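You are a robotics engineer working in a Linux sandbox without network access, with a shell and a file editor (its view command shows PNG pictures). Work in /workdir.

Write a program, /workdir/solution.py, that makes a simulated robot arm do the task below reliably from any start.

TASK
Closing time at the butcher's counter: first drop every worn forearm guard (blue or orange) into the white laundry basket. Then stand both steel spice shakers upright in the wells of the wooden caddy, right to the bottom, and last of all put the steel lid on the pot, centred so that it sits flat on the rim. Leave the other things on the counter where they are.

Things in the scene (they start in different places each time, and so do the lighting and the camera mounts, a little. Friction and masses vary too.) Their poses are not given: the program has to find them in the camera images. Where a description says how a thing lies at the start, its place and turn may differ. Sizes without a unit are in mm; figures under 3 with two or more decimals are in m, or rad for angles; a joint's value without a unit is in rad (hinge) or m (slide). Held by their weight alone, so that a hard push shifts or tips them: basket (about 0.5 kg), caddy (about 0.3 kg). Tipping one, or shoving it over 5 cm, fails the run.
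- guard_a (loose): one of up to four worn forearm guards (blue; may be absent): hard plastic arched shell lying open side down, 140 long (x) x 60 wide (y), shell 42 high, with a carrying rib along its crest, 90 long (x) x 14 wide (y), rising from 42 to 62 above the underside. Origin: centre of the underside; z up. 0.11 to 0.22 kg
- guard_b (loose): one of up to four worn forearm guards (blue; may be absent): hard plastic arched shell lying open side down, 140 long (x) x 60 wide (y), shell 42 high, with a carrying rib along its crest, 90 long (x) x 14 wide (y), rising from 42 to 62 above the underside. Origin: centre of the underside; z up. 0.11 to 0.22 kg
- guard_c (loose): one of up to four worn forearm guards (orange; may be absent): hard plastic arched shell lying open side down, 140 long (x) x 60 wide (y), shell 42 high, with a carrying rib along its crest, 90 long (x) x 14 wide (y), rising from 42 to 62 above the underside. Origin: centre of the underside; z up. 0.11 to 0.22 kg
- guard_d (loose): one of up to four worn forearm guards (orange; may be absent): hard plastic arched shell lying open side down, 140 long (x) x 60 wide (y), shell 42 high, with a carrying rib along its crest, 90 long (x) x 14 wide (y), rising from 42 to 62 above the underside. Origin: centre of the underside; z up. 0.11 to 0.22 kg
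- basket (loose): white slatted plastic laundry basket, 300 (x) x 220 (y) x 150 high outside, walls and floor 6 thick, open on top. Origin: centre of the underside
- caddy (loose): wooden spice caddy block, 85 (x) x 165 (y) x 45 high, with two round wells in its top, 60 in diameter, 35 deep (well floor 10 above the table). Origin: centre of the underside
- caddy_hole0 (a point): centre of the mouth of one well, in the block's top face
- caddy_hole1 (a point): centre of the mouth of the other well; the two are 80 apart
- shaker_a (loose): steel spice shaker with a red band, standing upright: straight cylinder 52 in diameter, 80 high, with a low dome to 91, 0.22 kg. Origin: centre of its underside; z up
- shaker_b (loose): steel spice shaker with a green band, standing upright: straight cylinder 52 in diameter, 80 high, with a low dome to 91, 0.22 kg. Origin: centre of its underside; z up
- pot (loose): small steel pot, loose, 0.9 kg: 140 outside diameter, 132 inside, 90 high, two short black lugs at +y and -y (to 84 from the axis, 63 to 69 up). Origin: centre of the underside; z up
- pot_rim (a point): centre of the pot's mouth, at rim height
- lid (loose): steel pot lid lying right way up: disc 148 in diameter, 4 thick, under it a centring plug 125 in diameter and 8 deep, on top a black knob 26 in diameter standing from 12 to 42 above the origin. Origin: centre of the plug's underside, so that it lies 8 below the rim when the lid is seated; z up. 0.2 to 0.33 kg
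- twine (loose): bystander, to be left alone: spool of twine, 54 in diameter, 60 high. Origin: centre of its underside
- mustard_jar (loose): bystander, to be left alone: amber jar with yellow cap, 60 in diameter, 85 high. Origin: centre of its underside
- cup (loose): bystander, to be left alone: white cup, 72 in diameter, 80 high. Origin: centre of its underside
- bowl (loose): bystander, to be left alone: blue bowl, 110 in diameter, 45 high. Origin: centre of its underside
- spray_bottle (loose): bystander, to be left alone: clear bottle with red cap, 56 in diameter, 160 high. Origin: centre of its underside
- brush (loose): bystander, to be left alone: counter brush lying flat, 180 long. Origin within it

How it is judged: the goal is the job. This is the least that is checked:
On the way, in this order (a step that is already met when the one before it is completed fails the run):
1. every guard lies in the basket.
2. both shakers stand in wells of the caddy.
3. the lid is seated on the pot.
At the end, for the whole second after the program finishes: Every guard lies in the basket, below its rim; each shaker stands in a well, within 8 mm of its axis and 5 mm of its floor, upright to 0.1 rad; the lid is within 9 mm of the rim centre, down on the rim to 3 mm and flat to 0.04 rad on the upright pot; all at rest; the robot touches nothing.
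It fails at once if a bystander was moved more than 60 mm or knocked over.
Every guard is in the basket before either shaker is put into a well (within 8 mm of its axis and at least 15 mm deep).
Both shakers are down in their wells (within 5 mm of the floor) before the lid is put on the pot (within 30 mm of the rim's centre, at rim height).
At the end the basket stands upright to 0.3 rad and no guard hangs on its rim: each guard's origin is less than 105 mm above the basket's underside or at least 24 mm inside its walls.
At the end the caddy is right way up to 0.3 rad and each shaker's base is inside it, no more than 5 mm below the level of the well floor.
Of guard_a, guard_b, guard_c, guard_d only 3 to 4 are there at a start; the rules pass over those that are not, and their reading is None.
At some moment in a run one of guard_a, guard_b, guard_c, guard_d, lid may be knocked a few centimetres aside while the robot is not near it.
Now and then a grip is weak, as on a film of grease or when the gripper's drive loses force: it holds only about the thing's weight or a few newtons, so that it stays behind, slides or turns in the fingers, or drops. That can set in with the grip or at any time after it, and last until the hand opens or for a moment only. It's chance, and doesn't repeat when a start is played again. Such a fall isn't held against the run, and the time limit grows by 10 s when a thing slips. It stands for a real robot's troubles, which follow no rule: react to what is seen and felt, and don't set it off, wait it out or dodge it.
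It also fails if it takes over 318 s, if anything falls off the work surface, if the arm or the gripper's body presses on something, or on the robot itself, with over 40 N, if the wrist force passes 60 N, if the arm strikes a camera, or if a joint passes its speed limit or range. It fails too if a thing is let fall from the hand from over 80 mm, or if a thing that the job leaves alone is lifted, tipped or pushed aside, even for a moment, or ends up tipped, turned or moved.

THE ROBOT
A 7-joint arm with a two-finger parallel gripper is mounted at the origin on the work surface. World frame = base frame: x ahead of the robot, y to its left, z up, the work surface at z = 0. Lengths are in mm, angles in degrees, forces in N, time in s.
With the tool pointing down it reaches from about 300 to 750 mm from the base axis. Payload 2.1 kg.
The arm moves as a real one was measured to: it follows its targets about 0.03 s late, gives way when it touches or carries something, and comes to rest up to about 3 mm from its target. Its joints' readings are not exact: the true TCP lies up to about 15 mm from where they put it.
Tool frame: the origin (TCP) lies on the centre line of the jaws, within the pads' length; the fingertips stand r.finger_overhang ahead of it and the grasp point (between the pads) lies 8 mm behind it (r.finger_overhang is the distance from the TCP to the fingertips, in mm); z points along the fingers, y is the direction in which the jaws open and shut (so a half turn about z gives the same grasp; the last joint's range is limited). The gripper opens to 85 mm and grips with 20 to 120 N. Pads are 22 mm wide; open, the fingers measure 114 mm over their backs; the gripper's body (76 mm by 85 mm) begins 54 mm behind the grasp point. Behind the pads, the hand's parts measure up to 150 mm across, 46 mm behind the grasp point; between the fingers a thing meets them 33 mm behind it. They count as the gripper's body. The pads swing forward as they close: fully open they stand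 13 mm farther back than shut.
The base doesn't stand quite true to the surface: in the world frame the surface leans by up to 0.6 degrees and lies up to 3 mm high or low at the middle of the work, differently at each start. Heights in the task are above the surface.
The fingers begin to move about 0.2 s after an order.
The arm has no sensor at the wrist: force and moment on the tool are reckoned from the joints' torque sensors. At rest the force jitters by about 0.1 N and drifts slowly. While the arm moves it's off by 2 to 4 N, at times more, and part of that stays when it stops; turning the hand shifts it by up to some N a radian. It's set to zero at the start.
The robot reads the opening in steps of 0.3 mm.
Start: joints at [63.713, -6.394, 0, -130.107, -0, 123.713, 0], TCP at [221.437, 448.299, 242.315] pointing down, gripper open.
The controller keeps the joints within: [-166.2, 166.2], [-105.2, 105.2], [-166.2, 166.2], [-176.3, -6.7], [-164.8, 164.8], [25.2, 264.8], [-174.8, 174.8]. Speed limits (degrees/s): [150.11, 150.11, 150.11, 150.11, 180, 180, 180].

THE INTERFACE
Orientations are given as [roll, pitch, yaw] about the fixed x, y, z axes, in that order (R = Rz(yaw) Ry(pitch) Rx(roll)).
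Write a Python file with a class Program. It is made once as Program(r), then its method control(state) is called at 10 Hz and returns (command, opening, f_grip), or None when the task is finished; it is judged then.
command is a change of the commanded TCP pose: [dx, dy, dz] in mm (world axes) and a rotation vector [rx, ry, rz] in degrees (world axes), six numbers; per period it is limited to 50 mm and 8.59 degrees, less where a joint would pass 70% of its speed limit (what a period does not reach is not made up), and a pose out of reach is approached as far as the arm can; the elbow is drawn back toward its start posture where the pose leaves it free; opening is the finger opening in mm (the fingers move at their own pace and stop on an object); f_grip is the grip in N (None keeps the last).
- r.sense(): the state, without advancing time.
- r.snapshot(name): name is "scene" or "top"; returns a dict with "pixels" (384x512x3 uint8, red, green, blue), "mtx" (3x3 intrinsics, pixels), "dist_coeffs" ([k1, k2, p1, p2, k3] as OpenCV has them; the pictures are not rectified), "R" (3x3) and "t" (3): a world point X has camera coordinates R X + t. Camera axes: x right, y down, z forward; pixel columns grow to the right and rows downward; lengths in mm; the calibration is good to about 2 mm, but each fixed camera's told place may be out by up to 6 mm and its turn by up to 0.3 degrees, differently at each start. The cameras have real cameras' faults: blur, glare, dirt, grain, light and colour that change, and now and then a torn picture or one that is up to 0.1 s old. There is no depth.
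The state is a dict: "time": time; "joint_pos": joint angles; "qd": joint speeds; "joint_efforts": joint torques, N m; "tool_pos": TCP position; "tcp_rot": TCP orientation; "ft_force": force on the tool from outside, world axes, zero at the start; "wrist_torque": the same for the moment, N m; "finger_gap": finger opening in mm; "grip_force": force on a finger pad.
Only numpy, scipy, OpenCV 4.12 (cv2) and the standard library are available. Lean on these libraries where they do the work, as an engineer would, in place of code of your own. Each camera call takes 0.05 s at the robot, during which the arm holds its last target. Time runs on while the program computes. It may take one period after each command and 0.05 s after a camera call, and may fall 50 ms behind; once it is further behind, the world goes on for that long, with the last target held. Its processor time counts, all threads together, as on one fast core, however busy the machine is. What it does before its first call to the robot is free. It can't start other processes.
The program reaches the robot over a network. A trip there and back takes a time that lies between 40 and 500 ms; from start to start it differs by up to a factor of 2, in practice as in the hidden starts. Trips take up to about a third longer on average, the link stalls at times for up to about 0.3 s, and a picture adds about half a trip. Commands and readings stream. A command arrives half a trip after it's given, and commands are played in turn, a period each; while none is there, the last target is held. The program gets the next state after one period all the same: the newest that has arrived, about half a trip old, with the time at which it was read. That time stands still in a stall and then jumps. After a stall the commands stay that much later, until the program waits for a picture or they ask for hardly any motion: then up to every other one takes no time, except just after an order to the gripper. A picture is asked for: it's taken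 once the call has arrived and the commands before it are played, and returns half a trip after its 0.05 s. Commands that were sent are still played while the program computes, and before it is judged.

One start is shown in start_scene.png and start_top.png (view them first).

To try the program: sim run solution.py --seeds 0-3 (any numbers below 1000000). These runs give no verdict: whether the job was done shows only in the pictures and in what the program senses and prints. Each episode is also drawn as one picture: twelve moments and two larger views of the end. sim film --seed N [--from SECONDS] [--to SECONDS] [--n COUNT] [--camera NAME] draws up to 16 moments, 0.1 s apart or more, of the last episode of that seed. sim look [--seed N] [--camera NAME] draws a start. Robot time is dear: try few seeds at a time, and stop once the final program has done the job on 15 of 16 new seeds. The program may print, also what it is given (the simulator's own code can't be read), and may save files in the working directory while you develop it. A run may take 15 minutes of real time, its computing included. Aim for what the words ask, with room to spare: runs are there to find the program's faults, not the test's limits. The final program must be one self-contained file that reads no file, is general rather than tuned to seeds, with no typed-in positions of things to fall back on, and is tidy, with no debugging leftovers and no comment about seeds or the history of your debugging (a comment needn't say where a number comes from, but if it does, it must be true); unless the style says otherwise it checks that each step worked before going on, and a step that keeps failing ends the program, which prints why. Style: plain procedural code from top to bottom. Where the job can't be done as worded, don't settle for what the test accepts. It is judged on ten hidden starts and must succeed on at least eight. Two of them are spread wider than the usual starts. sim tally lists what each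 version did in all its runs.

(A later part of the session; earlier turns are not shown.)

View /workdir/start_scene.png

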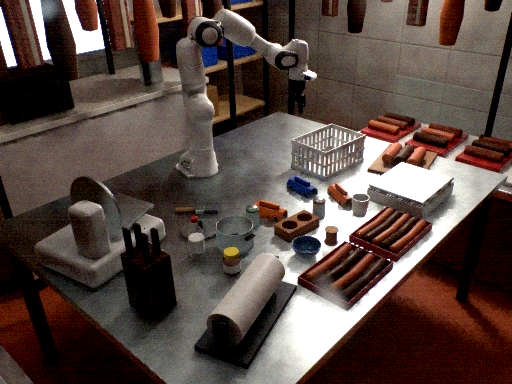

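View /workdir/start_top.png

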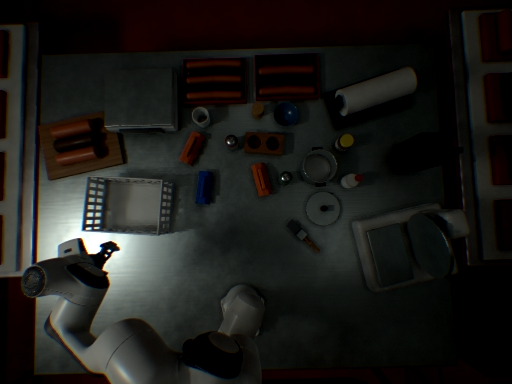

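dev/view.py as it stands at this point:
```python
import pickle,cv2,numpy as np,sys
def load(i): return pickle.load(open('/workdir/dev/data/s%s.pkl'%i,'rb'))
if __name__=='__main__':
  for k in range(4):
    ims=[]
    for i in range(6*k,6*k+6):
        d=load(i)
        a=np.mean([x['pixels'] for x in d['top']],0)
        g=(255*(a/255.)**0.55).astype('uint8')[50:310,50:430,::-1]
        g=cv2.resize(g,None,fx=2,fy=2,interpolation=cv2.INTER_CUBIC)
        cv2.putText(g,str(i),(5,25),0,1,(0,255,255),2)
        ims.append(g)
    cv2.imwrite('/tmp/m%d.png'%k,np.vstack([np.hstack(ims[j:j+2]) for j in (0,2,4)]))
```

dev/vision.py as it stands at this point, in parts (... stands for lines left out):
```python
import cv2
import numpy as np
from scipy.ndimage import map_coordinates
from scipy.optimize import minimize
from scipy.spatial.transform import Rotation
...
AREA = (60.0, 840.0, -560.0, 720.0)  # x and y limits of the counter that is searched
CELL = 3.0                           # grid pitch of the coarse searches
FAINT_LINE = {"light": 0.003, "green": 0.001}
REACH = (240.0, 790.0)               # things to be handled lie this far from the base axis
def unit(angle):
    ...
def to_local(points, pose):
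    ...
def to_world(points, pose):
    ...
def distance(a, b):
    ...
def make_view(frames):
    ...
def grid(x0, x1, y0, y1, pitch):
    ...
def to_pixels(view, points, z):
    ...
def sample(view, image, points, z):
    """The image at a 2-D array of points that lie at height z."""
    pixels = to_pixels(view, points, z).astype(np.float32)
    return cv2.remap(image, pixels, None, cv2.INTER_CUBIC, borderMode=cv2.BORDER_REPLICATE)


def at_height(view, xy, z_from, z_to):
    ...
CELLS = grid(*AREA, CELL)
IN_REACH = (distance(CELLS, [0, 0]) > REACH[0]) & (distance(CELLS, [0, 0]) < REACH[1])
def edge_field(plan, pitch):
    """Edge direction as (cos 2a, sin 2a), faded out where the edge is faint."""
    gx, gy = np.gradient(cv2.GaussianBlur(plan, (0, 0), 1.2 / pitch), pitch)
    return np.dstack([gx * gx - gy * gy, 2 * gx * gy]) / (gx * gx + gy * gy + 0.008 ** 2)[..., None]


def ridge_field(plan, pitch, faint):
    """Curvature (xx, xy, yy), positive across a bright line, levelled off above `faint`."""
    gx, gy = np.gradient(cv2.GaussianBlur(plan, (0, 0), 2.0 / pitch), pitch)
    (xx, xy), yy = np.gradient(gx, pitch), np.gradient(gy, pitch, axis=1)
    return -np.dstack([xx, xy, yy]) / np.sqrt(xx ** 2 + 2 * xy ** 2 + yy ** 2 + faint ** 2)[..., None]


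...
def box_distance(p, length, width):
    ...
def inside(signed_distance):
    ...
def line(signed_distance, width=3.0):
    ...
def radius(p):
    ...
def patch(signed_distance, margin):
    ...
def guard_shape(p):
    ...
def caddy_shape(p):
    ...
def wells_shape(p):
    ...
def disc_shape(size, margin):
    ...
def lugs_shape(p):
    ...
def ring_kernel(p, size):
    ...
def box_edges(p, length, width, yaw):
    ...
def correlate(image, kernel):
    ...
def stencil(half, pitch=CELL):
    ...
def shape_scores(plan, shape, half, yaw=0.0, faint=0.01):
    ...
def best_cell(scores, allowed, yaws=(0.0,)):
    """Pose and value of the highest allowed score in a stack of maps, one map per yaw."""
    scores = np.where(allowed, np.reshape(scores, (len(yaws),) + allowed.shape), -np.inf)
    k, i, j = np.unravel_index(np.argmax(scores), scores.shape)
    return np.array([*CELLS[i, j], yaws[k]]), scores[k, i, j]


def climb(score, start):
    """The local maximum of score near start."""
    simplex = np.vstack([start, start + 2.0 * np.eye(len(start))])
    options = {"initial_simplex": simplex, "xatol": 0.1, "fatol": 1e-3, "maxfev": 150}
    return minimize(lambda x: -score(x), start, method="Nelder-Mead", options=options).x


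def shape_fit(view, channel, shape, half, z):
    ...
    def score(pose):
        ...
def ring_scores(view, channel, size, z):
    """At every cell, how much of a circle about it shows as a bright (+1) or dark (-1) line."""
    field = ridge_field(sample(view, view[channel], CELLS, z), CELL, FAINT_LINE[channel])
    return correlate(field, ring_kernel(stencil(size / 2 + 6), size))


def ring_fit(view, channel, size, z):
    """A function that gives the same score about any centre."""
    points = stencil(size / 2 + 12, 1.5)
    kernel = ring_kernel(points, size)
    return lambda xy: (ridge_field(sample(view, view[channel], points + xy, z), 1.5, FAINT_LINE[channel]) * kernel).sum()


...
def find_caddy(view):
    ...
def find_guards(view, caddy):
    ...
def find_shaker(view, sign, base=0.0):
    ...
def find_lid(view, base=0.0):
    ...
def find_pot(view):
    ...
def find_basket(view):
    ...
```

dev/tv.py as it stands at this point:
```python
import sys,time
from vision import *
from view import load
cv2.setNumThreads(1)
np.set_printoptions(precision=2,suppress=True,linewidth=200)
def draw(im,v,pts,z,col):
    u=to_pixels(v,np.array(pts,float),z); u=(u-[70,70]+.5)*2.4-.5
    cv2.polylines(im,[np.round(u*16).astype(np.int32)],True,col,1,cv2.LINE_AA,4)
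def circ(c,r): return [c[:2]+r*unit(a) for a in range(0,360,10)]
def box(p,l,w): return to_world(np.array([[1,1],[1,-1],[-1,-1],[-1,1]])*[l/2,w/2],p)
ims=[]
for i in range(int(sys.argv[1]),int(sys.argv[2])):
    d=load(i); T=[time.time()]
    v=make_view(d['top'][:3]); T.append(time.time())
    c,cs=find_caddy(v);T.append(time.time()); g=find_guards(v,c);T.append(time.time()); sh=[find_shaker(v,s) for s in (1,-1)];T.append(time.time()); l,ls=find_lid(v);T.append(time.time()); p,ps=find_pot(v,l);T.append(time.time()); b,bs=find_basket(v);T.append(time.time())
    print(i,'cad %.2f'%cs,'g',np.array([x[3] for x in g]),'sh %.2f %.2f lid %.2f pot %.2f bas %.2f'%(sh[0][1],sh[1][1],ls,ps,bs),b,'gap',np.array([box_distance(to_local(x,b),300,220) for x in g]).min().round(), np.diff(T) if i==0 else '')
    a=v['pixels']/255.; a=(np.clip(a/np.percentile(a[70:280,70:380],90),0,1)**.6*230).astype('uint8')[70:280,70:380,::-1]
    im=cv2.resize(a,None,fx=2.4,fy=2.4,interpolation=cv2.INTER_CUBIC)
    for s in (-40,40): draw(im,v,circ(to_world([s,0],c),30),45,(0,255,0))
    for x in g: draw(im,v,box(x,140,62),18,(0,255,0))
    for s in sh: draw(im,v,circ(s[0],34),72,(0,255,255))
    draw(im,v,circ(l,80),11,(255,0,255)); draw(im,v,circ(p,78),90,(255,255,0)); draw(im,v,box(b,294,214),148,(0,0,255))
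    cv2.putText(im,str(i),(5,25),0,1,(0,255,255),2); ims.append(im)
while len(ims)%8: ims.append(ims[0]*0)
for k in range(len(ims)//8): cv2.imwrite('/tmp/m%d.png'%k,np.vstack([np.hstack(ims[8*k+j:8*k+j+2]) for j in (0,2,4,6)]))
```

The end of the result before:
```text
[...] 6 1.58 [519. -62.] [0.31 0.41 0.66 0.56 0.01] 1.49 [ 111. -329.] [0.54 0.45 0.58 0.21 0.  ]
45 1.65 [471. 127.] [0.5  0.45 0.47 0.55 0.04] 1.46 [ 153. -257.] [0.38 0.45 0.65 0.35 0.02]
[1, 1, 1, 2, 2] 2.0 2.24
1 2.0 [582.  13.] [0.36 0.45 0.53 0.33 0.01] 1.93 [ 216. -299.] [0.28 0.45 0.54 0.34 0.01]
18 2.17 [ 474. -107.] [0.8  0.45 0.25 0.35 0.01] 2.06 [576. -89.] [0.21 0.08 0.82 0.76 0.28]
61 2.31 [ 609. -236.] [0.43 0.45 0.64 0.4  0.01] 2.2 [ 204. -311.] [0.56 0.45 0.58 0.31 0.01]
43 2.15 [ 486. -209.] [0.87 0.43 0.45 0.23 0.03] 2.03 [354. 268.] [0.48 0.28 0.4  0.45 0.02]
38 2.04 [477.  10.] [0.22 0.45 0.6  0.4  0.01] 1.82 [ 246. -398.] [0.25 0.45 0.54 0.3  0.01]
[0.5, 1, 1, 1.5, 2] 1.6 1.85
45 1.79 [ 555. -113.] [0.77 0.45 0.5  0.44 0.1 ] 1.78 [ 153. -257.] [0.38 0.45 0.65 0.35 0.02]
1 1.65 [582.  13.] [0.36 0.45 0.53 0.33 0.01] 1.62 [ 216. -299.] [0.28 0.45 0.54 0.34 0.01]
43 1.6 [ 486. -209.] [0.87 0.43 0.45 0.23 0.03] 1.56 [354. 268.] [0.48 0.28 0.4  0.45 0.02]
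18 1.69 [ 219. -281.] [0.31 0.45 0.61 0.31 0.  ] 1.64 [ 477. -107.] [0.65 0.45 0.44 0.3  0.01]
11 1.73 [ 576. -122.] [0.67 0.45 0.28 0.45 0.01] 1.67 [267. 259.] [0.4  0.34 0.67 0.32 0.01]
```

```bash
cd /workdir; cat > solution.py <<'E'
"""Closing time at the butcher's counter: guards into the basket, shakers into the caddy, lid on the pot.

Things are found by template matching in the overhead camera. Camera and arm disagree by more than the
wells and the pot allow, so the program learns the difference as it works: it centres a thing between the
jaws, lets go, and looks where it stands. Heights are found by touch. Every step is checked by the jaw
gap, by the depth reached and by another look.

Units are mm, degrees, N and s. A flat pose is (x, y, yaw). Functions that move the arm are generators
that yield one command per control period.
"""
from types import SimpleNamespace

import cv2
import numpy as np
from scipy.optimize import minimize
from scipy.spatial.transform import Rotation

AREA = (60.0, 900.0, -600.0, 720.0)  # x and y limits of the counter that is searched
CELL = 3.0                           # grid pitch of the coarse searches
REACH = (250.0, 790.0)               # things to be handled lie this far from the base axis
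FAINT_LINE = {"light": 0.003, "green": 0.001}  # image curvature below which a line is mostly noise

SAFE_TIPS = 222.0                    # fingertip height at which a carried guard clears the basket
PARK_WIDE = (140.0, 420.0)           # where the hand waits so that the camera sees the whole counter
PARK_NEAR = (290.0, 250.0)           # the same, hiding only the basket's side
TRAVEL_SPEED = 420.0
TURN_SPEED = 75.0
ACCELERATION = 1300.0
TOUCH_FORCE = 6.0
TOUCH_LEAD = 5.0                     # how far a feeling move may run ahead of the arm; this bounds the force
TIME_LIMIT = 312.0
TRIES = 5


class StepFailed(Exception):
    """The job cannot go on; the message says why."""


# ---------------------------------------------------------------- plane geometry

def unit(angle):
    return np.array([np.cos(np.radians(angle)), np.sin(np.radians(angle))])


def bearing(xy):
    return np.degrees(np.arctan2(xy[1], xy[0]))


def nearest_half_turn(yaw, reference):
    return reference + (yaw - reference + 90) % 180 - 90


def to_local(points, pose):
    return (np.asarray(points)[..., :2] - pose[:2]) @ np.array([unit(pose[2]), unit(pose[2] + 90)]).T


def to_world(points, pose):
    return np.asarray(points) @ np.array([unit(pose[2]), unit(pose[2] + 90)]) + pose[:2]


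def radius(p):
    return np.hypot(p[..., 0], p[..., 1])


def distance(a, b):
    return radius(np.asarray(a)[..., :2] - np.asarray(b)[..., :2])


def box_distance(p, length, width):
    """Signed distance to a centred rectangle, negative inside."""
    return np.maximum(np.abs(p[..., 0]) - length / 2, np.abs(p[..., 1]) - width / 2)


def grid(x0, x1, y0, y1, pitch):
    return np.stack(np.meshgrid(np.arange(x0, x1 + 1e-6, pitch), np.arange(y0, y1 + 1e-6, pitch), indexing="ij"), -1)


def stencil(half, pitch=CELL):
    half = np.ceil(half / pitch) * pitch
    return grid(-half, half, -half, half, pitch)


CELLS = grid(*AREA, CELL)
IN_REACH = (radius(CELLS) > REACH[0]) & (radius(CELLS) < REACH[1])


# ---------------------------------------------------------------- pictures

def take_view(job, count):
    """Merge pictures of the still scene into brightness and colour maps that depend little on the light."""
    frames = [job.robot.snapshot("top") for _ in range(count)]
    stack = [f["pixels"].astype(np.float32) for f in frames]
    stack = np.array([p * (stack[0].mean() / p.mean()) for p in stack])
    middle = np.median(stack, axis=0)
    rgb = middle + np.clip(stack - middle, -12, 12).mean(axis=0)  # a mean that ignores torn pictures
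    view = dict(frames[0])
    counter = sample(view, rgb, grid(250, 700, -350, 350, 10), 0).reshape(-1, 3)
    r, g, b = cv2.split(rgb / np.maximum(np.median(counter, axis=0), 1))
    total = r + g + b + 0.3
    view["light"] = np.log(total)
    view["warm"] = (r - b) / total
    view["red"] = (r - g) / total
    view["green"] = (2 * g - r - b) / cv2.GaussianBlur(total, (0, 0), 3)
    return view


def sample(view, image, points, z):
    """The image at a 2-D array of points that lie at height z."""
    cam = points @ view["R"][:, :2].T + view["R"][:, 2] * z + view["t"]
    ray = cam[..., :2] / cam[..., 2:]
    ray = ray * (1 + view["dist_coeffs"][0] * (ray ** 2).sum(-1, keepdims=True))
    pixels = ray * np.diag(view["mtx"])[:2] + view["mtx"][:2, 2]
    return cv2.remap(image, pixels.astype(np.float32), None, cv2.INTER_CUBIC, borderMode=cv2.BORDER_REPLICATE)


def plan(view, channel, z):
    """One map of the view on the search grid, true to scale at height z."""
    return sample(view, view[channel], CELLS, z)


def edge_field(image, pitch):
    """Edge direction as (cos 2a, sin 2a), faded out where the edge is faint."""
    gx, gy = np.gradient(cv2.GaussianBlur(image, (0, 0), 1.2 / pitch), pitch)
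    return np.dstack([gx * gx - gy * gy, 2 * gx * gy]) / (gx * gx + gy * gy + 0.008 ** 2)[..., None]


def ridge_field(image, pitch, faint):
    """Curvature (xx, xy, yy), positive across a bright line, levelled off above `faint`."""
    gx, gy = np.gradient(cv2.GaussianBlur(image, (0, 0), 2.0 / pitch), pitch)
    (xx, xy), yy = np.gradient(gx, pitch), np.gradient(gy, pitch, axis=1)
    return -np.dstack([xx, xy, yy]) / np.sqrt(xx ** 2 + 2 * xy ** 2 + yy ** 2 + faint ** 2)[..., None]


# ---------------------------------------------------------------- templates
# A shape maps points in a thing's own frame to the pattern expected there and the weight of each point.

def inside(signed_distance):
    return 0.5 - 0.5 * np.tanh(signed_distance / 3.0)


def line(signed_distance, width):
    weight = np.exp(-0.5 * (signed_distance / width) ** 2)
    return weight / weight.sum()


def patch(signed_distance, margin):
    return inside(signed_distance), inside(signed_distance - margin)


def box_shape(length, width):
    return lambda p: patch(box_distance(p, length, width), 14)


def disc_shape(size, margin=14):
    return lambda p: patch(radius(p) - size / 2, margin)


def wells_shape(p):
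    return -inside(radius(np.abs(p) - [40, 0]) - 30), inside(box_distance(p, 158, 78))


def lugs_shape(p):
    return patch(box_distance(np.abs(p) - [77, 0], 14, 40), 9)


def ring_kernel(p, size):
    c, s = np.moveaxis(p / np.maximum(radius(p), 1)[..., None], -1, 0)
    return np.dstack([c * c, 2 * c * s, s * s]) * line(radius(p) - size / 2, 1.8)[..., None]


def circle_edge_kernel(p, size):
    angle = 2 * np.arctan2(p[..., 1], p[..., 0])
    return np.dstack([np.cos(angle), np.sin(angle)]) * line(radius(p) - size / 2, 4.0)[..., None]


def box_edge_kernel(p, pose, length, width):
    p = to_local(p, pose)
    weight = line(box_distance(p, length, width), 3.5)
    at_end = np.abs(p[..., 0]) - length / 2 > np.abs(p[..., 1]) - width / 2
    return np.where(at_end, weight, -weight)[..., None] * unit(2 * pose[2])


# ---------------------------------------------------------------- matching

def correlate(image, kernel):
    if image.ndim == 3:
        return sum(correlate(image[..., i], kernel[..., i]) for i in range(image.shape[2]))
    return cv2.filter2D(np.ascontiguousarray(image, np.float32), -1, kernel.astype(np.float32))


def shape_scores(image, shape, half, yaw=0.0, faint=0.03):
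    """Normalised correlation of a shape at every cell; contrast as low as `faint` counts for little."""
    pattern, weight = shape(to_local(stencil(half), np.array([0, 0, yaw])))
    weight = weight / weight.sum()
    pattern = pattern - (weight * pattern).sum()
    pattern /= np.sqrt((weight * pattern ** 2).sum())
    variance = correlate(image ** 2, weight) - correlate(image, weight) ** 2
    return correlate(image, weight * pattern) / np.sqrt(np.maximum(variance, 0) + faint ** 2)


def shape_fit(view, channel, shape, half, z):
    """A function that gives the shape's normalised correlation at any pose."""
    points = stencil(half, 2.0)
    pattern, weight = shape(points)
    used = weight > 0.05
    points, weight, pattern = points[used][None], weight[used] / weight[used].sum(), pattern[used]
    pattern = pattern - weight @ pattern
    pattern /= np.sqrt(weight @ pattern ** 2)

    def score(pose):
        seen = sample(view, view[channel], to_world(points, np.append(pose, 0)), z)[0]
        seen = seen - weight @ seen
        return weight @ (seen * pattern) / np.sqrt(weight @ seen ** 2 + 1e-6)
    return score


def ring_scores(view, channel, size, z):
    """At every cell, how much of a circle about it shows as a bright (+1) or dark (-1) line."""
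    field = ridge_field(plan(view, channel, z), CELL, FAINT_LINE[channel])
    return correlate(field, ring_kernel(stencil(size / 2 + 6), size))


def ring_fit(view, channel, size, z):
    """A function that gives the same score about any centre."""
    points = stencil(size / 2 + 12, 1.5)
    kernel = ring_kernel(points, size)

    def score(xy):
        return (ridge_field(sample(view, view[channel], points + xy, z), 1.5, FAINT_LINE[channel]) * kernel).sum()
    return score


def best_cell(scores, allowed, yaws=(0.0,)):
    """Pose and value of the highest allowed score in a stack of maps, one map per yaw."""
    scores = np.where(allowed, np.reshape(scores, (len(yaws),) + allowed.shape), -np.inf)
    k, i, j = np.unravel_index(np.argmax(scores), scores.shape)
    return np.array([*CELLS[i, j], yaws[k]]), scores[k, i, j]


def climb(score, start):
    """The local maximum of score near start."""
    simplex = np.vstack([start, start + 2.0 * np.eye(len(start))])
    options = {"initial_simplex": simplex, "xatol": 0.1, "fatol": 1e-3, "maxfev": 150}
    return minimize(lambda x: -score(x), start, method="Nelder-Mead", options=options).x


def outside_box(pose, length, width, margin):
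    return box_distance(to_local(CELLS, pose), length, width) > margin


# ---------------------------------------------------------------- finding things

def find_basket(view):
    """Pose of the basket, from the outlines of its rim and its floor."""
    edges = edge_field(plan(view, "light", 148), CELL) + 0.5 * edge_field(plan(view, "light", 10), CELL)
    yaws = np.arange(0, 180, 3.0)
    scores = [correlate(edges, box_edge_kernel(stencil(195), np.array([0, 0, a]), 294, 214)) for a in yaws]
    pose, score = best_cell(scores, IN_REACH, yaws)
    if score < 0.4:
        raise StepFailed("the basket cannot be seen")
    near = distance(CELLS, pose) < 200
    return climb(lambda p: (edges[near] * box_edge_kernel(CELLS[near], p, 294, 214)).sum(), pose)


def fit_caddy(view, start):
    block = shape_fit(view, "warm", box_shape(165, 87), 100, 41)
    wells = shape_fit(view, "light", wells_shape, 90, 45)
    return climb(lambda p: block(p) + wells(p), start)


def find_caddy(view):
    """Pose of the empty caddy, its x axis through the wells."""
    warm, light = plan(view, "warm", 45), plan(view, "light", 45)
    yaws = np.arange(0, 180, 10.0)
    scores = [shape_scores(warm, box_shape(165, 87), 115, a, 0.01) + shape_scores(light, wells_shape, 95, a, 0.01)
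              for a in yaws]
    pose, score = best_cell(scores, IN_REACH, yaws)
    if score < 1.0:
        raise StepFailed("the caddy cannot be seen")
    return fit_caddy(view, pose)


def find_guards(view, caddy):
    """Poses of the guards that can be seen, x along the rib."""
    warm = plan(view, "warm", 18)
    yaws = np.arange(0, 180, 12.0)
    fit = shape_fit(view, "warm", box_shape(140, 62), 90, 18)
    bowl_fit = shape_fit(view, "warm", disc_shape(110), 75, 40)
    guards = []
    for sign in (1, -1):  # orange, blue
        coloured = np.maximum(sign * warm, -0.03)
        scores = np.array([shape_scores(coloured, box_shape(140, 62), 100, a) for a in yaws])
        allowed = IN_REACH & outside_box(caddy, 165, 85, 15)
        for _ in range(4):
            pose, score = best_cell(scores, allowed, yaws)
            if score < 0.66:
                break
            pose = climb(lambda p: sign * fit(p), pose)
            centre = climb(lambda p: sign * bowl_fit(p), pose[:2])
            if sign * bowl_fit(centre) > sign * fit(pose):
                allowed &= distance(CELLS, centre) > 75
            else:
                allowed &= outside_box(pose, 140, 60, 20)
                guards.append(pose)
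    return guards


def find_shaker(view, allowed, caddy, base=0.0):
    """Axis of the best upright shaker standing at height `base` among the allowed cells, or None."""
    light = plan(view, "light", base + 78)
    scores = (np.abs(ring_scores(view, "green", 50, base + 76))                       # coloured band
              - ring_scores(view, "light", 48, base + 78)                             # dark shoulder
              + np.minimum(shape_scores(light, disc_shape(34, 10), 33), 0.45)         # bright dome
              + correlate(edge_field(light, CELL), circle_edge_kernel(stencil(33), 50))
              - 2 * np.abs(cv2.GaussianBlur(plan(view, "warm", base + 80), (0, 0), 3))  # steel has no colour
              - 0.003 * np.maximum(distance(CELLS, caddy) - 280, 0))                  # prefer the caddy's surroundings
    pose, score = best_cell(scores, allowed & IN_REACH)
    if score < 1.4:
        return None
    band, shoulder = ring_fit(view, "green", 50, base + 76), ring_fit(view, "light", 48, base + 78)
    return climb(lambda p: abs(band(p)) - 0.3 * shoulder(p), pose[:2])


def find_lid(view, base=0.0):
    """Axis of the lid, taken to lie at height `base`, from its dark outline and its black knob, or None."""
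    scores = ring_scores(view, "light", 153, base + 6) + shape_scores(plan(view, "light", base + 28), disc_shape(27), 33)
    pose, score = best_cell(-scores, IN_REACH)
    if score < 1.0:
        return None
    outline, knob = ring_fit(view, "light", 153, base + 6), shape_fit(view, "light", disc_shape(27), 33, base + 28)
    return climb(lambda p: -outline(p) - knob(p), pose[:2])


def find_pot(view, allowed):
    """Axis of the open pot, from its bright rim, the dark corner of its floor and its black lugs."""
    light = plan(view, "light", 68)
    lugs = np.max([-shape_scores(light, lugs_shape, 100, a, 0.05) for a in np.arange(0, 180, 10.0)], axis=0)
    scores = ring_scores(view, "light", 135, 90) - ring_scores(view, "light", 132, 4) + lugs
    pose, score = best_cell(scores, allowed & IN_REACH)
    if score < 0.8:
        raise StepFailed("the pot cannot be seen")
    return climb(ring_fit(view, "light", 135, 90), pose[:2])


def find_bystanders(view, free):
    """Outlines of the tall bystanders among the free cells: bottle, jar, twine and cup."""
    cap, _ = best_cell(shape_scores(plan(view, "red", 158), disc_shape(28), 33, faint=0.06), free)
    found = [round_outline(cap, 56, 160)]
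    free = free & (distance(CELLS, cap) > 60)
    warm_tops = shape_scores(plan(view, "warm", 70), disc_shape(58), 48)
    for scores, size in ((warm_tops, 64), (warm_tops, 64), (ring_scores(view, "light", 68, 80), 74)):
        centre, _ = best_cell(scores, free)
        found.append(round_outline(centre, size, 85))
        free = free & (distance(CELLS, centre) > 60)
    return found


def survey(job):
    """Find everything on the counter."""
    view = take_view(job, 6)
    job.basket, job.caddy, job.lid = find_basket(view), find_caddy(view), find_lid(view)
    if job.lid is None:
        raise StepFailed("the lid cannot be seen")
    job.pot = find_pot(view, distance(CELLS, job.lid) > 120)
    job.guards = find_guards(view, job.caddy)
    free = (radius(CELLS) > REACH[0]) & (radius(CELLS) < REACH[1] + 60)
    free &= outside_box(job.basket, 300, 220, 20) & outside_box(job.caddy, 165, 85, 15)
    free &= (distance(CELLS, job.pot) > 85) & (distance(CELLS, job.lid) > 85)
    for guard in job.guards:
        free &= outside_box(guard, 140, 60, 15)
    for _ in range(2):
        shaker = find_shaker(view, free, job.caddy)
        if shaker is None:
            raise StepFailed("a shaker cannot be seen")
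        job.shakers.append(shaker)
        free &= distance(CELLS, shaker) > 50
    job.bystanders = find_bystanders(view, free)
    return view


# ---------------------------------------------------------------- clearances
# An obstacle is (outline points, height).

def round_outline(centre, size, height):
    return centre[:2] + size / 2 * unit(np.arange(0, 360, 10.0)).T, height


def box_outline(pose, length, width, height):
    t = np.linspace(-0.5, 0.5, 41)
    sides = [np.stack([t, np.full_like(t, s)], -1) for s in (-0.5, 0.5)]
    return to_world(np.vstack(sides + [side[:, ::-1] for side in sides]) * [length, width], pose), height


def obstacles(job, without):
    """All known things except the one that stands at `without`."""
    things = [box_outline(job.basket, 300, 220, 150), box_outline(job.caddy, 165, 85, 45),
              round_outline(job.pot, 150, 90), round_outline(job.lid, 148, 12)]
    things += [box_outline(guard, 140, 60, 55) for guard in job.guards]
    things += [round_outline(shaker, 52, 88) for shaker in job.shakers]
    things += [round_outline(well_centre(job, well), 52, 98) for well in job.filled]
    return [t for t in things if distance(t[0].mean(axis=0), without) > 20] + job.bystanders


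def hand_clearance(things, pose, tips, gap):
    """Least sideways room around the hand with its fingertips at height `tips`."""
    room = 60.0
    for outline, height in things:
        rise = height - tips
        if rise > 62:
            size = 80, max(gap + 66, 138)  # body and knuckles
        elif rise > 28:
            size = 42, gap + 66            # finger links
        elif rise > -6:
            size = 24, gap + 30            # fingers
        else:
            continue
        room = min(room, box_distance(to_local(outline, pose), *size).min())
    return room


def roomiest_yaw(things, stops, gap):
    """The hand yaw with most room at all the stops (xy, fingertip height)."""
    yaws = bearing(stops[0][0]) + np.arange(-90, 90, 7.5)
    room = [min(hand_clearance(things, np.array([*xy, yaw]), tips, gap) for xy, tips in stops) for yaw in yaws]
    return yaws[np.argmax(np.minimum(room, 35) - 0.02 * np.abs(yaws - bearing(stops[0][0])))]


def highest_on_the_way(things, start, end, reach):
    """Height of the tallest thing within `reach` of the straight way from start to end."""
    way = np.linspace(start[:2], end[:2], 30)[:, None]
    return max([height for outline, height in things if distance(way, outline).min() < reach], default=0.0)


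def well_centre(job, well):
    return to_world([well, 0], job.caddy)


# ---------------------------------------------------------------- camera to arm
# The arm's reading at a place is the camera's position plus a smooth offset, kept by a Kalman filter:
# shift (2), turn, scale, radial and tangential shift, shear (2), height and slope (2).

OFFSET_SPREAD = np.array([6, 6, 0.007, 0.005, 4, 3, 0.003, 0.003, 8, 0.01, 0.01])


def offset_basis(xy):
    x, y = xy[0] - 500, xy[1]
    c, s = unit(bearing(xy))
    return np.array([[1, 0, -y, x, c, -s, x, y, 0, 0, 0],
                     [0, 1, x, y, s, c, -y, x, 0, 0, 0],
                     [0, 0, 0, 0, 0, 0, 0, 0, 1, x, y]])


def to_arm(job, xy, z=0.0):
    return np.array([xy[0], xy[1], z]) + offset_basis(xy) @ job.offset


def offset_doubt(job, xy, direction):
    row = direction @ offset_basis(xy)
    return np.sqrt(row @ job.offset_cov @ row)


def learn_offset(job, seen, reading, direction):
    """Take in that along `direction` the point `seen` is at the arm's `reading`. False if that is implausible."""
    row = direction @ offset_basis(seen)
    surprise = direction @ (reading - to_arm(job, seen, seen[2]))
    variance = row @ job.offset_cov @ row + 1.5 ** 2
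    if surprise ** 2 > 4 ** 2 * variance:
        return False
    gain = job.offset_cov @ row / variance
    job.offset = job.offset + gain * surprise
    job.offset_cov = job.offset_cov - np.outer(gain, row @ job.offset_cov)
    return True


def jaw_axis(yaw):
    return np.append(unit(yaw + 90), 0)


UP = np.array([0.0, 0.0, 1.0])


# ---------------------------------------------------------------- motion
# Positions here are those of the shut fingertips, in the arm's own readings, with the hand pointing down.

def tips_reading(job):
    return job.state["tool_pos"] - job.robot.finger_overhang * UP


def tips_setback(gap):
    """How far the fingertips stand behind their shut position at this opening."""
    return 13.0 * (gap / 85.0) ** 2.5


def step(job, pos, yaw):
    """Command a pose for one period. True if a new reading has come in meanwhile."""
    rotation = Rotation.from_euler("xyz", [180, 0, yaw], degrees=True)
    command = np.concatenate([pos - job.pos, (rotation * job.rotation.inv()).as_rotvec(degrees=True)])
    job.pos, job.yaw, job.rotation = np.array(pos, float), yaw, rotation
    before = job.state["time"]
    yield command, job.opening, job.grip
    return job.state["time"] > before


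def wait_until_still(job, least=3):
    """Hold until at least `least` new readings have come and neither arm nor fingers move any more."""
    readings = 0
    for _ in range(30):
        before = job.state
        if (yield from step(job, job.pos, job.yaw)):
            readings += 1
            moved = np.linalg.norm(job.state["tool_pos"] - before["tool_pos"])
            fingers = abs(job.state["finger_gap"] - before["finger_gap"])
            if readings >= least and moved < 0.3 and fingers < 0.5 and np.abs(job.state["qd"]).max() < 2:
                return


def move(job, pos, yaw=None, speed=TRAVEL_SPEED):
    """Straight move with a smooth start and stop."""
    start, start_yaw = job.pos, job.yaw
    way, turn = np.asarray(pos) - start, 0.0 if yaw is None else yaw - start_yaw
    length = np.linalg.norm(way)
    if max(radius(start), radius(start + way)) > 690:  # the elbow swings fast near full stretch
        speed = min(speed, 260)
    duration = np.pi * max(length / speed / 2, abs(turn) / TURN_SPEED / 2, np.sqrt(length / ACCELERATION / 2))
    count = max(int(np.ceil(duration * 10)), 1)
    for share in (1 - np.cos(np.pi * np.arange(1, count + 1) / count)) / 2:
        yield from step(job, start + share * way, start_yaw + share * turn)


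def rise_to(job, z, speed=TRAVEL_SPEED):
    yield from move(job, [*job.pos[:2], z], speed=speed)


def settle(job, tolerance):
    """In free air, come to rest and make up for what the arm lacks to its target."""
    goal = job.pos
    for _ in range(3):
        yield from wait_until_still(job)
        rotation = Rotation.from_euler("xyz", job.state["tcp_rot"], degrees=True)
        miss, twist = np.linalg.norm(goal - tips_reading(job)), np.degrees((rotation * job.rotation.inv()).magnitude())
        if miss < tolerance and twist < 0.7:
            return
        job.pos = tips_reading(job)
        if twist >= 0.7:
            job.rotation = rotation
        yield from move(job, goal, speed=100)
    yield from wait_until_still(job)
    if np.linalg.norm(goal - tips_reading(job)) > 8:
        raise StepFailed("the arm cannot reach %s" % goal.round())


def travel(job, xy, yaw):
    """Go up, then across to above xy."""
    if job.pos[2] < SAFE_TIPS - 1:
        yield from rise_to(job, SAFE_TIPS)
    yield from move(job, [xy[0], xy[1], SAFE_TIPS], yaw)


def hover(job, pos, yaw, tolerance=2.5):
    """Come to rest at pos, from above."""
    yield from travel(job, pos, yaw)
    yield from settle(job, 4)
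    yield from rise_to(job, pos[2], speed=300)
    yield from settle(job, tolerance)


def feel_down(job, lowest):
    """From rest, go down slowly to `lowest`. The height at which something is met, or None."""
    slack = job.pos[2] - tips_reading(job)[2]
    force_at_rest = job.state["ft_force"][2]

    def met():
        return job.state["ft_force"][2] - force_at_rest > TOUCH_FORCE

    for _ in range(150):
        if met() or job.pos[2] <= lowest:
            break
        z = max(lowest, job.pos[2] - 2.0, tips_reading(job)[2] + slack - TOUCH_LEAD)
        yield from step(job, np.array([*job.pos[:2], min(z, job.pos[2])]), job.yaw)
    touched = met()
    yield from wait_until_still(job, least=2 if touched else 3)
    if not (touched or met()):
        return None
    height = tips_reading(job)[2]
    yield from rise_to(job, height + slack)
    return height


def set_fingers(job, opening, grip=None):
    """Open or close, wait for the fingers to stop, and return the gap."""
    job.opening, job.grip = opening, grip or job.grip
    yield from wait_until_still(job, least=6)
    return job.state["finger_gap"]


def still_holding(job, gap):
    return job.state["finger_gap"] > gap - 5


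def look(job, park, count):
    """Move out of the camera's way and take a view."""
    yield from travel(job, park, np.clip(job.yaw, bearing(park) - 110, bearing(park) + 110))
    return take_view(job, count)


def report(job, message):
    print("%5.1f s  %s" % (job.state["time"], message))


# ---------------------------------------------------------------- the counter's height

def touch_counter(job, view):
    """Touch a bare spot near the guards to learn the height of the counter in the arm's readings."""
    gx, gy = np.gradient(cv2.GaussianBlur(plan(view, "light", 0), (0, 0), 1))
    busy = cv2.dilate(np.hypot(gx, gy), np.ones((25, 25)))[::5, ::5]
    spots = CELLS[::5, ::5]
    room = np.min([distance(spots[:, :, None], outline).min(axis=2) - (45 if height > 70 else 0)
                   for outline, height in obstacles(job, [0, 0])], axis=0)
    allowed = (radius(spots) > 310) & (radius(spots) < 620) & (box_distance(to_local(spots, job.basket), 300, 220) > 0)
    allowed &= (distance(spots, job.pot) > 100) & (distance(spots, job.lid) > 100)
    centre = np.mean([thing[:2] for thing in job.guards + job.shakers], axis=0)
    merit = np.minimum(room, 70) - 300 * busy - 0.05 * distance(spots, centre)
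    spot = spots[allowed][np.argmax(merit[allowed])]
    job.opening = 0
    yield from hover(job, np.array([*spot, 24]), roomiest_yaw(obstacles(job, spot), [(spot, 0)], 0), 4)
    height = yield from feel_down(job, -28)
    if height is None or not learn_offset(job, np.append(spot, 0), np.append(spot, height), UP):
        raise StepFailed("the counter was not felt where it should be")
    report(job, "counter felt at %.1f, near %s" % (height, spot))


# ---------------------------------------------------------------- guards

# Places in the basket's frame (x, y, yaw, height of the underside): three on the floor, one across their ribs.
BASKET_PLACES = [(0, 0, 90, 6), (66, 0, 90, 6), (-66, 0, 90, 6), (0, 0, 0, 68)]


def in_basket(job, guard):
    ends = to_world([[-55, 0], [55, 0]], guard)
    return box_distance(to_local(ends, job.basket), 288, 208).max() < 20


def plan_guard_grasp(job, guard, by_rib):
    """The grasp with most room: by the rib, or around the whole shell of a guard that may have rolled over."""
    things = obstacles(job, guard)
    doubt = offset_doubt(job, guard, jaw_axis(guard[2]))
    tips = 46 if by_rib else 18
    best = None
    for along in (0, -12, 12, -24, 24):
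        for aside in (0, -8, 8, -16, 16, -22, 22) if by_rib else (0,):
            gap = min(38 + 2 * abs(aside) + 4 * doubt, 85) if by_rib else 85
            pose = np.array([*to_world([along, aside], guard), nearest_half_turn(guard[2], bearing(guard))])
            room = hand_clearance(things, pose, tips, gap)
            merit = min(room, 8 + 2 * doubt) - 0.2 * abs(along) - 0.4 * abs(aside)
            if best is None or merit > best.merit:
                best = SimpleNamespace(merit=merit, room=room, pose=pose, along=along, tips=tips, gap=gap, doubt=doubt,
                                       guard=guard, by_rib=by_rib)
    return best


def grip_guard(job, grasp):
    """Close on a guard. True if it is between the fingers."""
    job.opening = grasp.gap
    target = to_arm(job, grasp.pose, grasp.tips)
    yield from hover(job, np.array([*target[:2], to_arm(job, grasp.pose, 72)[2]]), grasp.pose[2])
    met = yield from feel_down(job, target[2])
    if met is not None:
        if met > target[2] + (4 if grasp.by_rib else 14):
            report(job, "the hand is blocked %.0f above its grasp" % (met - target[2]))
            return False
        yield from rise_to(job, job.pos[2] + 3 + tips_setback(grasp.gap))
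    gap = yield from set_fingers(job, 0, 50)
    if 10 < gap < 19 if grasp.by_rib else 10 < gap < 72:
        return True
    report(job, "no guard between the fingers (gap %.0f)" % gap)
    yield from set_fingers(job, min(max(grasp.gap, gap + 20), 85))
    return False


def lower_into_basket(job, grasp, place, wary):
    """Carry the gripped guard to a place in the basket and set it down. False if it was lost on the way."""
    gap = job.state["finger_gap"]
    held_at = tips_reading(job)[2] - to_arm(job, grasp.pose)[2]
    spot = to_world(place[:2], job.basket)
    yaw = nearest_half_turn(job.basket[2] + place[2], np.clip(job.yaw, bearing(spot) - 45, bearing(spot) + 45))
    hand_offset = to_local(grasp.pose, np.array([*grasp.guard[:2], job.yaw]))[0]
    target = to_arm(job, spot + hand_offset * unit(yaw), place[3] + held_at)
    yield from rise_to(job, SAFE_TIPS, speed=300)
    yield from settle(job, 6)
    if still_holding(job, gap):
        yield from travel(job, target, yaw)
        yield from settle(job, 4)
    if not still_holding(job, gap):
        report(job, "the guard slipped out of the fingers")
        return False
    floor = target[2] - place[3]
    yield from rise_to(job, floor + (100 if wary else place[3] + 24), speed=200)
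    yield from settle(job, 2.5)
    met = yield from feel_down(job, floor - 8)
    kept = still_holding(job, gap)
    report(job, "guard set down at height %.0f" % (tips_reading(job)[2] - floor) if kept else "the guard fell in the basket")
    if kept and met is not None and grasp.by_rib and abs(met - floor - 6) < 12:
        job.centred = (spot, tips_reading(job), job.yaw)
    yield from set_fingers(job, min(gap + 22, 85))
    return kept


def learn_from_centred_guard(job, guards):
    """The guard last let go lies centred on where the jaws were: compare that with where it is seen."""
    if job.centred is not None:
        expected, reading, yaw = job.centred
        for guard in guards:
            along, aside = to_local(guard, np.array([*expected[:2], yaw]))
            if abs(along) < 25 and abs(aside) < 28 and abs(nearest_half_turn(guard[2], yaw) - yaw) < 5:
                learn_offset(job, np.array([*guard[:2], 0]), reading, jaw_axis(yaw))
    job.centred = None


def clear_guards(job):
    """Put guards into the basket until none is seen outside it."""
    total, placed, failures, wary = len(job.guards), 0, 0, False
    if not 3 <= total <= 4:
        raise StepFailed("%d guards are seen, not three or four" % total)
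    while job.guards:
        if failures > TRIES:
            raise StepFailed("a guard keeps getting away")
        grasps = [plan_guard_grasp(job, guard, failures % 3 != 2) for guard in job.guards]
        grasp = max(grasps, key=lambda g: g.room)
        if not (yield from grip_guard(job, grasp)):
            failures += 1
        elif grasp.by_rib and grasp.doubt > 6 and not job.learnt_from_guard:
            job.centred, job.learnt_from_guard = (grasp.guard, tips_reading(job), job.yaw), True
            yield from set_fingers(job, grasp.gap)
        elif (yield from lower_into_basket(job, grasp, BASKET_PLACES[min(placed, 3)], wary)):
            placed, failures = placed + 1, 0
        else:
            failures, wary = failures + 1, True
        seen = find_guards((yield from look(job, PARK_WIDE, 3)), job.caddy)
        learn_from_centred_guard(job, seen)
        job.guards = [guard for guard in seen if not in_basket(job, guard)]
        placed = total - len(job.guards)
    report(job, "all guards are in the basket")


# ---------------------------------------------------------------- fitting round things into round openings

def search_pattern(pitch):
    """The aim itself, then two rings about it."""
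    return ([np.zeros(2)] + [pitch * unit(a) for a in range(0, 360, 60)]
            + [pitch * np.sqrt(3) * unit(a) for a in range(30, 390, 60)])


def feel_for_opening(job, aim, top, depth, enough, pitch, gap):
    """Lower the held thing at points about `aim` until it sinks at least `enough` below the hand height `top`."""
    for count, shift in enumerate(search_pattern(pitch)):
        yield from move(job, [*(aim[:2] + shift), job.pos[2]], speed=80)
        yield from settle(job, 0.8)
        met = yield from feel_down(job, top - depth - 8)
        if not still_holding(job, gap):
            return False
        report(job, "try %d sinks %.1f of %d" % (count + 1, top - tips_reading(job)[2], depth))
        if met is None or met < top - enough:
            return True
        yield from rise_to(job, max(met, top) + 5)
    return False


def put_back(job, origin, carry, opening):
    """Return the held thing to where it was picked up."""
    yield from rise_to(job, carry, speed=150)
    yield from move(job, [*origin[:2], carry], speed=150)
    yield from rise_to(job, origin[2] + 20, speed=150)
    yield from wait_until_still(job)
    yield from feel_down(job, origin[2] - 8)
    yield from set_fingers(job, opening)


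def carry_over(job, origin, xy, carry, gap):
    """Lift the gripped thing to the hand height `carry` and bring it above xy. False if it was lost."""
    yield from rise_to(job, carry, speed=150)
    yield from wait_until_still(job)
    if still_holding(job, gap):
        yield from move(job, [*xy[:2], carry], speed=200)
        yield from wait_until_still(job)
    return still_holding(job, gap)


def aim_for(job, centred, gripped, thing, goal):
    """Where the hand must be for the thing it holds, seen at `thing`, to be above `goal`.

    Across the jaws the thing is on the hand's centre line, where it was when `centred`; along the pads it
    sits wherever it was `gripped`. With the hand's yaw unchanged, only the camera's displacement matters.
    """
    across = jaw_axis(job.yaw)
    return gripped + across * (across @ (centred - gripped)) + to_arm(job, goal) - to_arm(job, thing)


def moved_only_by_jaws(job, before, after, reading, yaw):
    """Check that a thing stands where the jaws left it, and learn the camera's offset from that."""
    return (after is not None and abs(unit(yaw) @ (after - before)) < 6
            and learn_offset(job, np.append(after, 0), reading, jaw_axis(yaw)))


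# ---------------------------------------------------------------- shakers

SHAKER_TIPS = 52.0  # fingertip height above the underside of a gripped shaker


def grip_shaker(job, xy, base, yaw, opening):
    """Close on a shaker whose underside is at `base`, all in arm readings. True if it is between the fingers."""
    job.opening = opening
    yield from hover(job, np.array([*xy[:2], base + 92]), yaw, 1.2)
    if (yield from feel_down(job, base + SHAKER_TIPS - tips_setback(52))) is not None:
        report(job, "the hand is blocked above the shaker")
        return False
    gap = yield from set_fingers(job, 0, 70)
    if 48 < gap < 57:
        return True
    report(job, "no shaker between the fingers (gap %.0f)" % gap)
    yield from set_fingers(job, opening)
    return False


def well_is_filled(job, view, well):
    """Steel rather than wood shows where a shaker standing in this well has its dome."""
    wood = np.median(sample(view, view["warm"], to_world(grid(-75, 75, -36, 36, 72), job.caddy), 45))
    return np.median(sample(view, view["warm"], stencil(12) + well_centre(job, well), 95)) < 0.5 * wood


def refit_caddy(job, view):
    if not job.filled:
        job.caddy = fit_caddy(view, job.caddy)
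        return
    free = -job.filled[0]

    def one_well(p):
        return -inside(radius(p - [free, 0]) - 30), inside(box_distance(p - [free, 0], 76, 78))
    block, well = shape_fit(view, "warm", box_shape(165, 87), 100, 41), shape_fit(view, "light", one_well, 90, 45)
    job.caddy = climb(lambda p: block(p) + well(p), job.caddy)


def try_shaker(job, shaker, well):
    """One attempt to stand a shaker in a well. True if it was felt to go in."""
    things = obstacles(job, shaker)
    yaw = roomiest_yaw(things, [(shaker, SHAKER_TIPS), (well_centre(job, well), SHAKER_TIPS + 10)], 80)
    start = to_arm(job, shaker)
    if not (yield from grip_shaker(job, start, start[2], yaw, 85)):
        return False
    centred = tips_reading(job)
    yield from set_fingers(job, 75)
    view = yield from look(job, PARK_NEAR, 5)
    seen = find_shaker(view, distance(CELLS, shaker) < 25, job.caddy)
    if not moved_only_by_jaws(job, shaker, seen, centred, yaw):
        report(job, "the shaker is not where the jaws left it")
        return False
    refit_caddy(job, view)
    goal = well_centre(job, well)
    if not (yield from grip_shaker(job, to_arm(job, seen), start[2], yaw, 72)):
        return False
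    gripped, gap = tips_reading(job), job.state["finger_gap"]
    aim = aim_for(job, centred, gripped, seen, goal)
    carry = max(aim[2], gripped[2]) + max(highest_on_the_way(things, seen, goal, 50), 45) + 20
    if (yield from carry_over(job, gripped, aim, carry, gap)):
        yield from rise_to(job, aim[2] + 45 + 18, speed=100)
        if (yield from feel_for_opening(job, aim, aim[2] + 45, 35, 20, 5.0, gap)):
            yield from set_fingers(job, 70)
            return True
    if still_holding(job, gap):
        report(job, "the shaker does not go in")
        yield from put_back(job, gripped, carry, 75)
    else:
        report(job, "the shaker slipped out of the fingers")
    return False


def rack_shakers(job):
    """Stand both shakers in the wells."""
    failures = 0
    while job.shakers:
        if failures >= TRIES:
            raise StepFailed("a shaker cannot be brought into its well")
        wells = [well for well in (-40, 40) if well not in job.filled]
        cost = {(i, well): distance(shaker, well_centre(job, well))
                for i, shaker in enumerate(job.shakers) for well in wells}
        index, well = min(cost, key=lambda k: cost[k] + cost.get((1 - k[0], -k[1]), 0) + 0.01 * cost[k])
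        went_in = yield from try_shaker(job, job.shakers[index], well)
        view = yield from look(job, PARK_NEAR, 3)
        job.shakers.pop(index)
        if went_in and well_is_filled(job, view, well):
            job.filled.append(well)
            report(job, "a shaker stands in its well")
            continue
        failures += 1
        allowed = np.ones(IN_REACH.shape, bool)
        for other in job.shakers + [well_centre(job, w) for w in job.filled]:
            allowed &= distance(CELLS, other) > 40
        shaker = find_shaker(view, allowed, job.caddy)
        if shaker is None:
            raise StepFailed("a shaker is no longer seen standing")
        job.shakers.append(shaker)


# ---------------------------------------------------------------- lid

LID_OPENING = 56.0


def grip_knob(job, xy, base, yaw):
    """Feel for the lid's disc around the knob and close just above it. True if the knob is between the fingers."""
    job.opening = LID_OPENING
    yield from hover(job, np.array([*xy[:2], base + 48]), yaw, 1.2)
    met = yield from feel_down(job, base - 6)
    if met is None or met > base + 22:
        report(job, "the lid's disc is not felt around the knob")
        return False
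    yield from rise_to(job, job.pos[2] + tips_setback(LID_OPENING) + 2)
    gap = yield from set_fingers(job, 0, 90)
    if 23 < gap < 30:
        return True
    report(job, "no knob between the fingers (gap %.0f)" % gap)
    yield from set_fingers(job, LID_OPENING)
    return False


def try_lid(job):
    """One attempt to seat the lid. True if its plug was felt to sink into the pot."""
    things = obstacles(job, job.lid)
    yaw = roomiest_yaw(things, [(job.lid, 14), (job.pot, 96)], LID_OPENING)
    start = to_arm(job, job.lid)
    if not (yield from grip_knob(job, start, start[2], yaw)):
        return False
    centred = tips_reading(job)
    yield from set_fingers(job, LID_OPENING)
    view = yield from look(job, PARK_NEAR, 5)
    seen = find_lid(view)
    if not moved_only_by_jaws(job, job.lid, seen, centred, yaw):
        report(job, "the lid is not where the jaws left it")
        return False
    job.pot = find_pot(view, distance(CELLS, job.pot) < 40)
    if not (yield from grip_knob(job, to_arm(job, seen), start[2], yaw)):
        return False
    gripped, gap = tips_reading(job), job.state["finger_gap"]
    aim = aim_for(job, centred, gripped, seen, job.pot)

    # Held well off centre, the plug stands on the rim: that gives the height it must sink from.
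    tall = np.vstack([outline for outline, height in things if height > 90])
    aside = max((24 * unit(a) for a in range(0, 360, 30)), key=lambda v: distance(tall, job.pot + v).min())
    carry = max(aim[2], gripped[2]) + max(highest_on_the_way(things, seen, job.pot + aside, 88), 90) + 18
    if (yield from carry_over(job, gripped, aim[:2] + aside, carry, gap)):
        yield from rise_to(job, aim[2] + 90 + 18, speed=100)
        yield from wait_until_still(job)
        top = yield from feel_down(job, aim[2] + 90 - 12)
        if top is not None and still_holding(job, gap):
            report(job, "rim felt %.1f from where it was expected" % (top - aim[2] - 90))
            yield from rise_to(job, top + 5)
            if (yield from feel_for_opening(job, aim, top, 8, 6, 4.5, gap)):
                yield from set_fingers(job, LID_OPENING)
                return True
    if still_holding(job, gap):
        report(job, "the lid does not go on")
        yield from put_back(job, gripped, carry, LID_OPENING)
    else:
        report(job, "the lid slipped out of the fingers")
    return False


def close_pot(job):
    """Seat the lid on the pot."""
    view = take_view(job, 3)
    for _ in range(TRIES):
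        job.lid = find_lid(view)
        if job.lid is None:
            raise StepFailed("the lid is no longer seen")
        sank = yield from try_lid(job)
        view = yield from look(job, PARK_NEAR, 3)
        on_top = find_lid(view, 82)
        if sank and on_top is not None and distance(on_top, job.pot) < 8:
            report(job, "the lid is seated, %s off the pot's centre" % (on_top - job.pot).round(1))
            return
    raise StepFailed("the lid cannot be seated")


# ---------------------------------------------------------------- the job

def do_job(job):
    job.pos, job.yaw = tips_reading(job), job.state["tcp_rot"][2]
    job.rotation = Rotation.from_euler("xyz", job.state["tcp_rot"], degrees=True)
    yield from move(job, [*PARK_WIDE, SAFE_TIPS])
    view = survey(job)
    yield from touch_counter(job, view)
    yield from clear_guards(job)
    yield from rack_shakers(job)
    yield from close_pot(job)
    report(job, "done")


class Program:
    def __init__(self, r):
        cv2.setNumThreads(1)
        self.job = SimpleNamespace(robot=r, state=None, opening=85.0, grip=40.0, shakers=[], filled=[], centred=None,
                                   learnt_from_guard=False,
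                                   offset=np.zeros(len(OFFSET_SPREAD)), offset_cov=np.diag(OFFSET_SPREAD ** 2))
        self.steps = do_job(self.job)

    def control(self, state):
        self.job.state = state
        try:
            return next(self.steps, None)
        except StepFailed as reason:
            report(self.job, "stopped: %s" % reason)
            return None
E
cat > dev/hook.py <<'E'

# ---- dev hooks
import pickle, time as _t
_tv=take_view; _lo=learn_offset; _P=Program
def take_view(job,count):
    class Rr:
        finger_overhang=job.robot.finger_overhang
        def snapshot(s,n):
            f=job.robot.snapshot(n); fr.append(f); return f
    fr=[]; v=_tv(SimpleNamespace(robot=Rr()),count); job.pics.append((job.state['time'],fr)); return v
def learn_offset(job,seen,reading,d):
    print('   learn at',seen.round(),'dir',d.round(2),'surprise %.1f doubt %.1f raw %.1f'%(d@(reading-to_arm(job,seen,seen[2])),offset_doubt(job,seen,d),d@(reading-seen)))
    return _lo(job,seen,reading,d)
class Program(_P):
    def __init__(s,r):
        _P.__init__(s,r); s.job.pics=[]; s.log=[]
    def control(s,st):
        try: c=_P.control(s,st)
        except Exception:
            import traceback; print(traceback.format_exc()); c=None
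        s.log.append((st,s.job.pos,s.job.opening))
        if c is None or st['time']>316:
            j={k:v for k,v in vars(s.job).items() if k!='robot'}
            n='/workdir/dev/data/run_%d.pkl'%(int(_t.time()*1000)%10**8); print(n)
            pickle.dump((s.log,j),open(n,'wb')); return None
        return c
E
cat > dev/tv.py <<'E'
import sys,time; sys.path.insert(0,'/workdir')
from solution import *
import solution
from view import load
from multiprocessing import Pool
cv2.setNumThreads(1)
np.set_printoptions(precision=2,suppress=True,linewidth=200)
def px(v,p,z):
    c=np.asarray(p)@v['R'][:,:2].T+v['R'][:,2]*z+v['t']; return c[...,:2]/c[...,2:]*np.diag(v['mtx'])[:2]+v['mtx'][:2,2]
def fake(fr):
    it=iter(list(fr)*3)
    return SimpleNamespace(robot=SimpleNamespace(snapshot=lambda n:next(it)),shakers=[],filled=[])
def one(i):
    j=fake(load(i)['top']); t=time.time()
    try: v=survey(j)
    except StepFailed as e: print(i,e); return np.zeros((315,465,3),'uint8')
    g=[plan_guard_grasp(SimpleNamespace(**vars(j),offset_cov=np.diag(OFFSET_SPREAD**2)*.2),x,True) for x in j.guards]
    print(i,len(j.guards),'%.1fs'%(time.time()-t),'room',np.array([x.room for x in g]).round(),'r',max(radius(x) for x in j.guards+j.shakers+[j.pot,j.lid]).round())
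    a=v['pixels']/255.; a=(np.clip(a/np.percentile(a[70:280,70:380],90),0,1)**.6*230).astype('uint8')[70:280,70:380,::-1]
    im=cv2.resize(a,None,fx=1.5,fy=1.5,interpolation=cv2.INTER_CUBIC)
    O=obstacles(j,[0,0])
    for k,(o,h) in enumerate(O):
        col=(0,0,255) if k>=len(O)-4 else (0,255,255) if h==88 else (0,255,0)
        for u in (px(v,o,h)-[70,70]+.5)*1.5-.5: cv2.circle(im,tuple(np.round(u).astype(int)),0,col,-1)
    cv2.putText(im,str(i),(5,25),0,1,(0,255,255),2); return im
if __name__=='__main__':
    ims=Pool(4).map(one,range(64))
    for k in range(4): cv2.imwrite('/tmp/m%d.png'%k,np.vstack([np.hstack(ims[16*k+j:16*k+j+4]) for j in (0,4,8,12)]))
E
cd dev; python3 tv.py | sort -n
```

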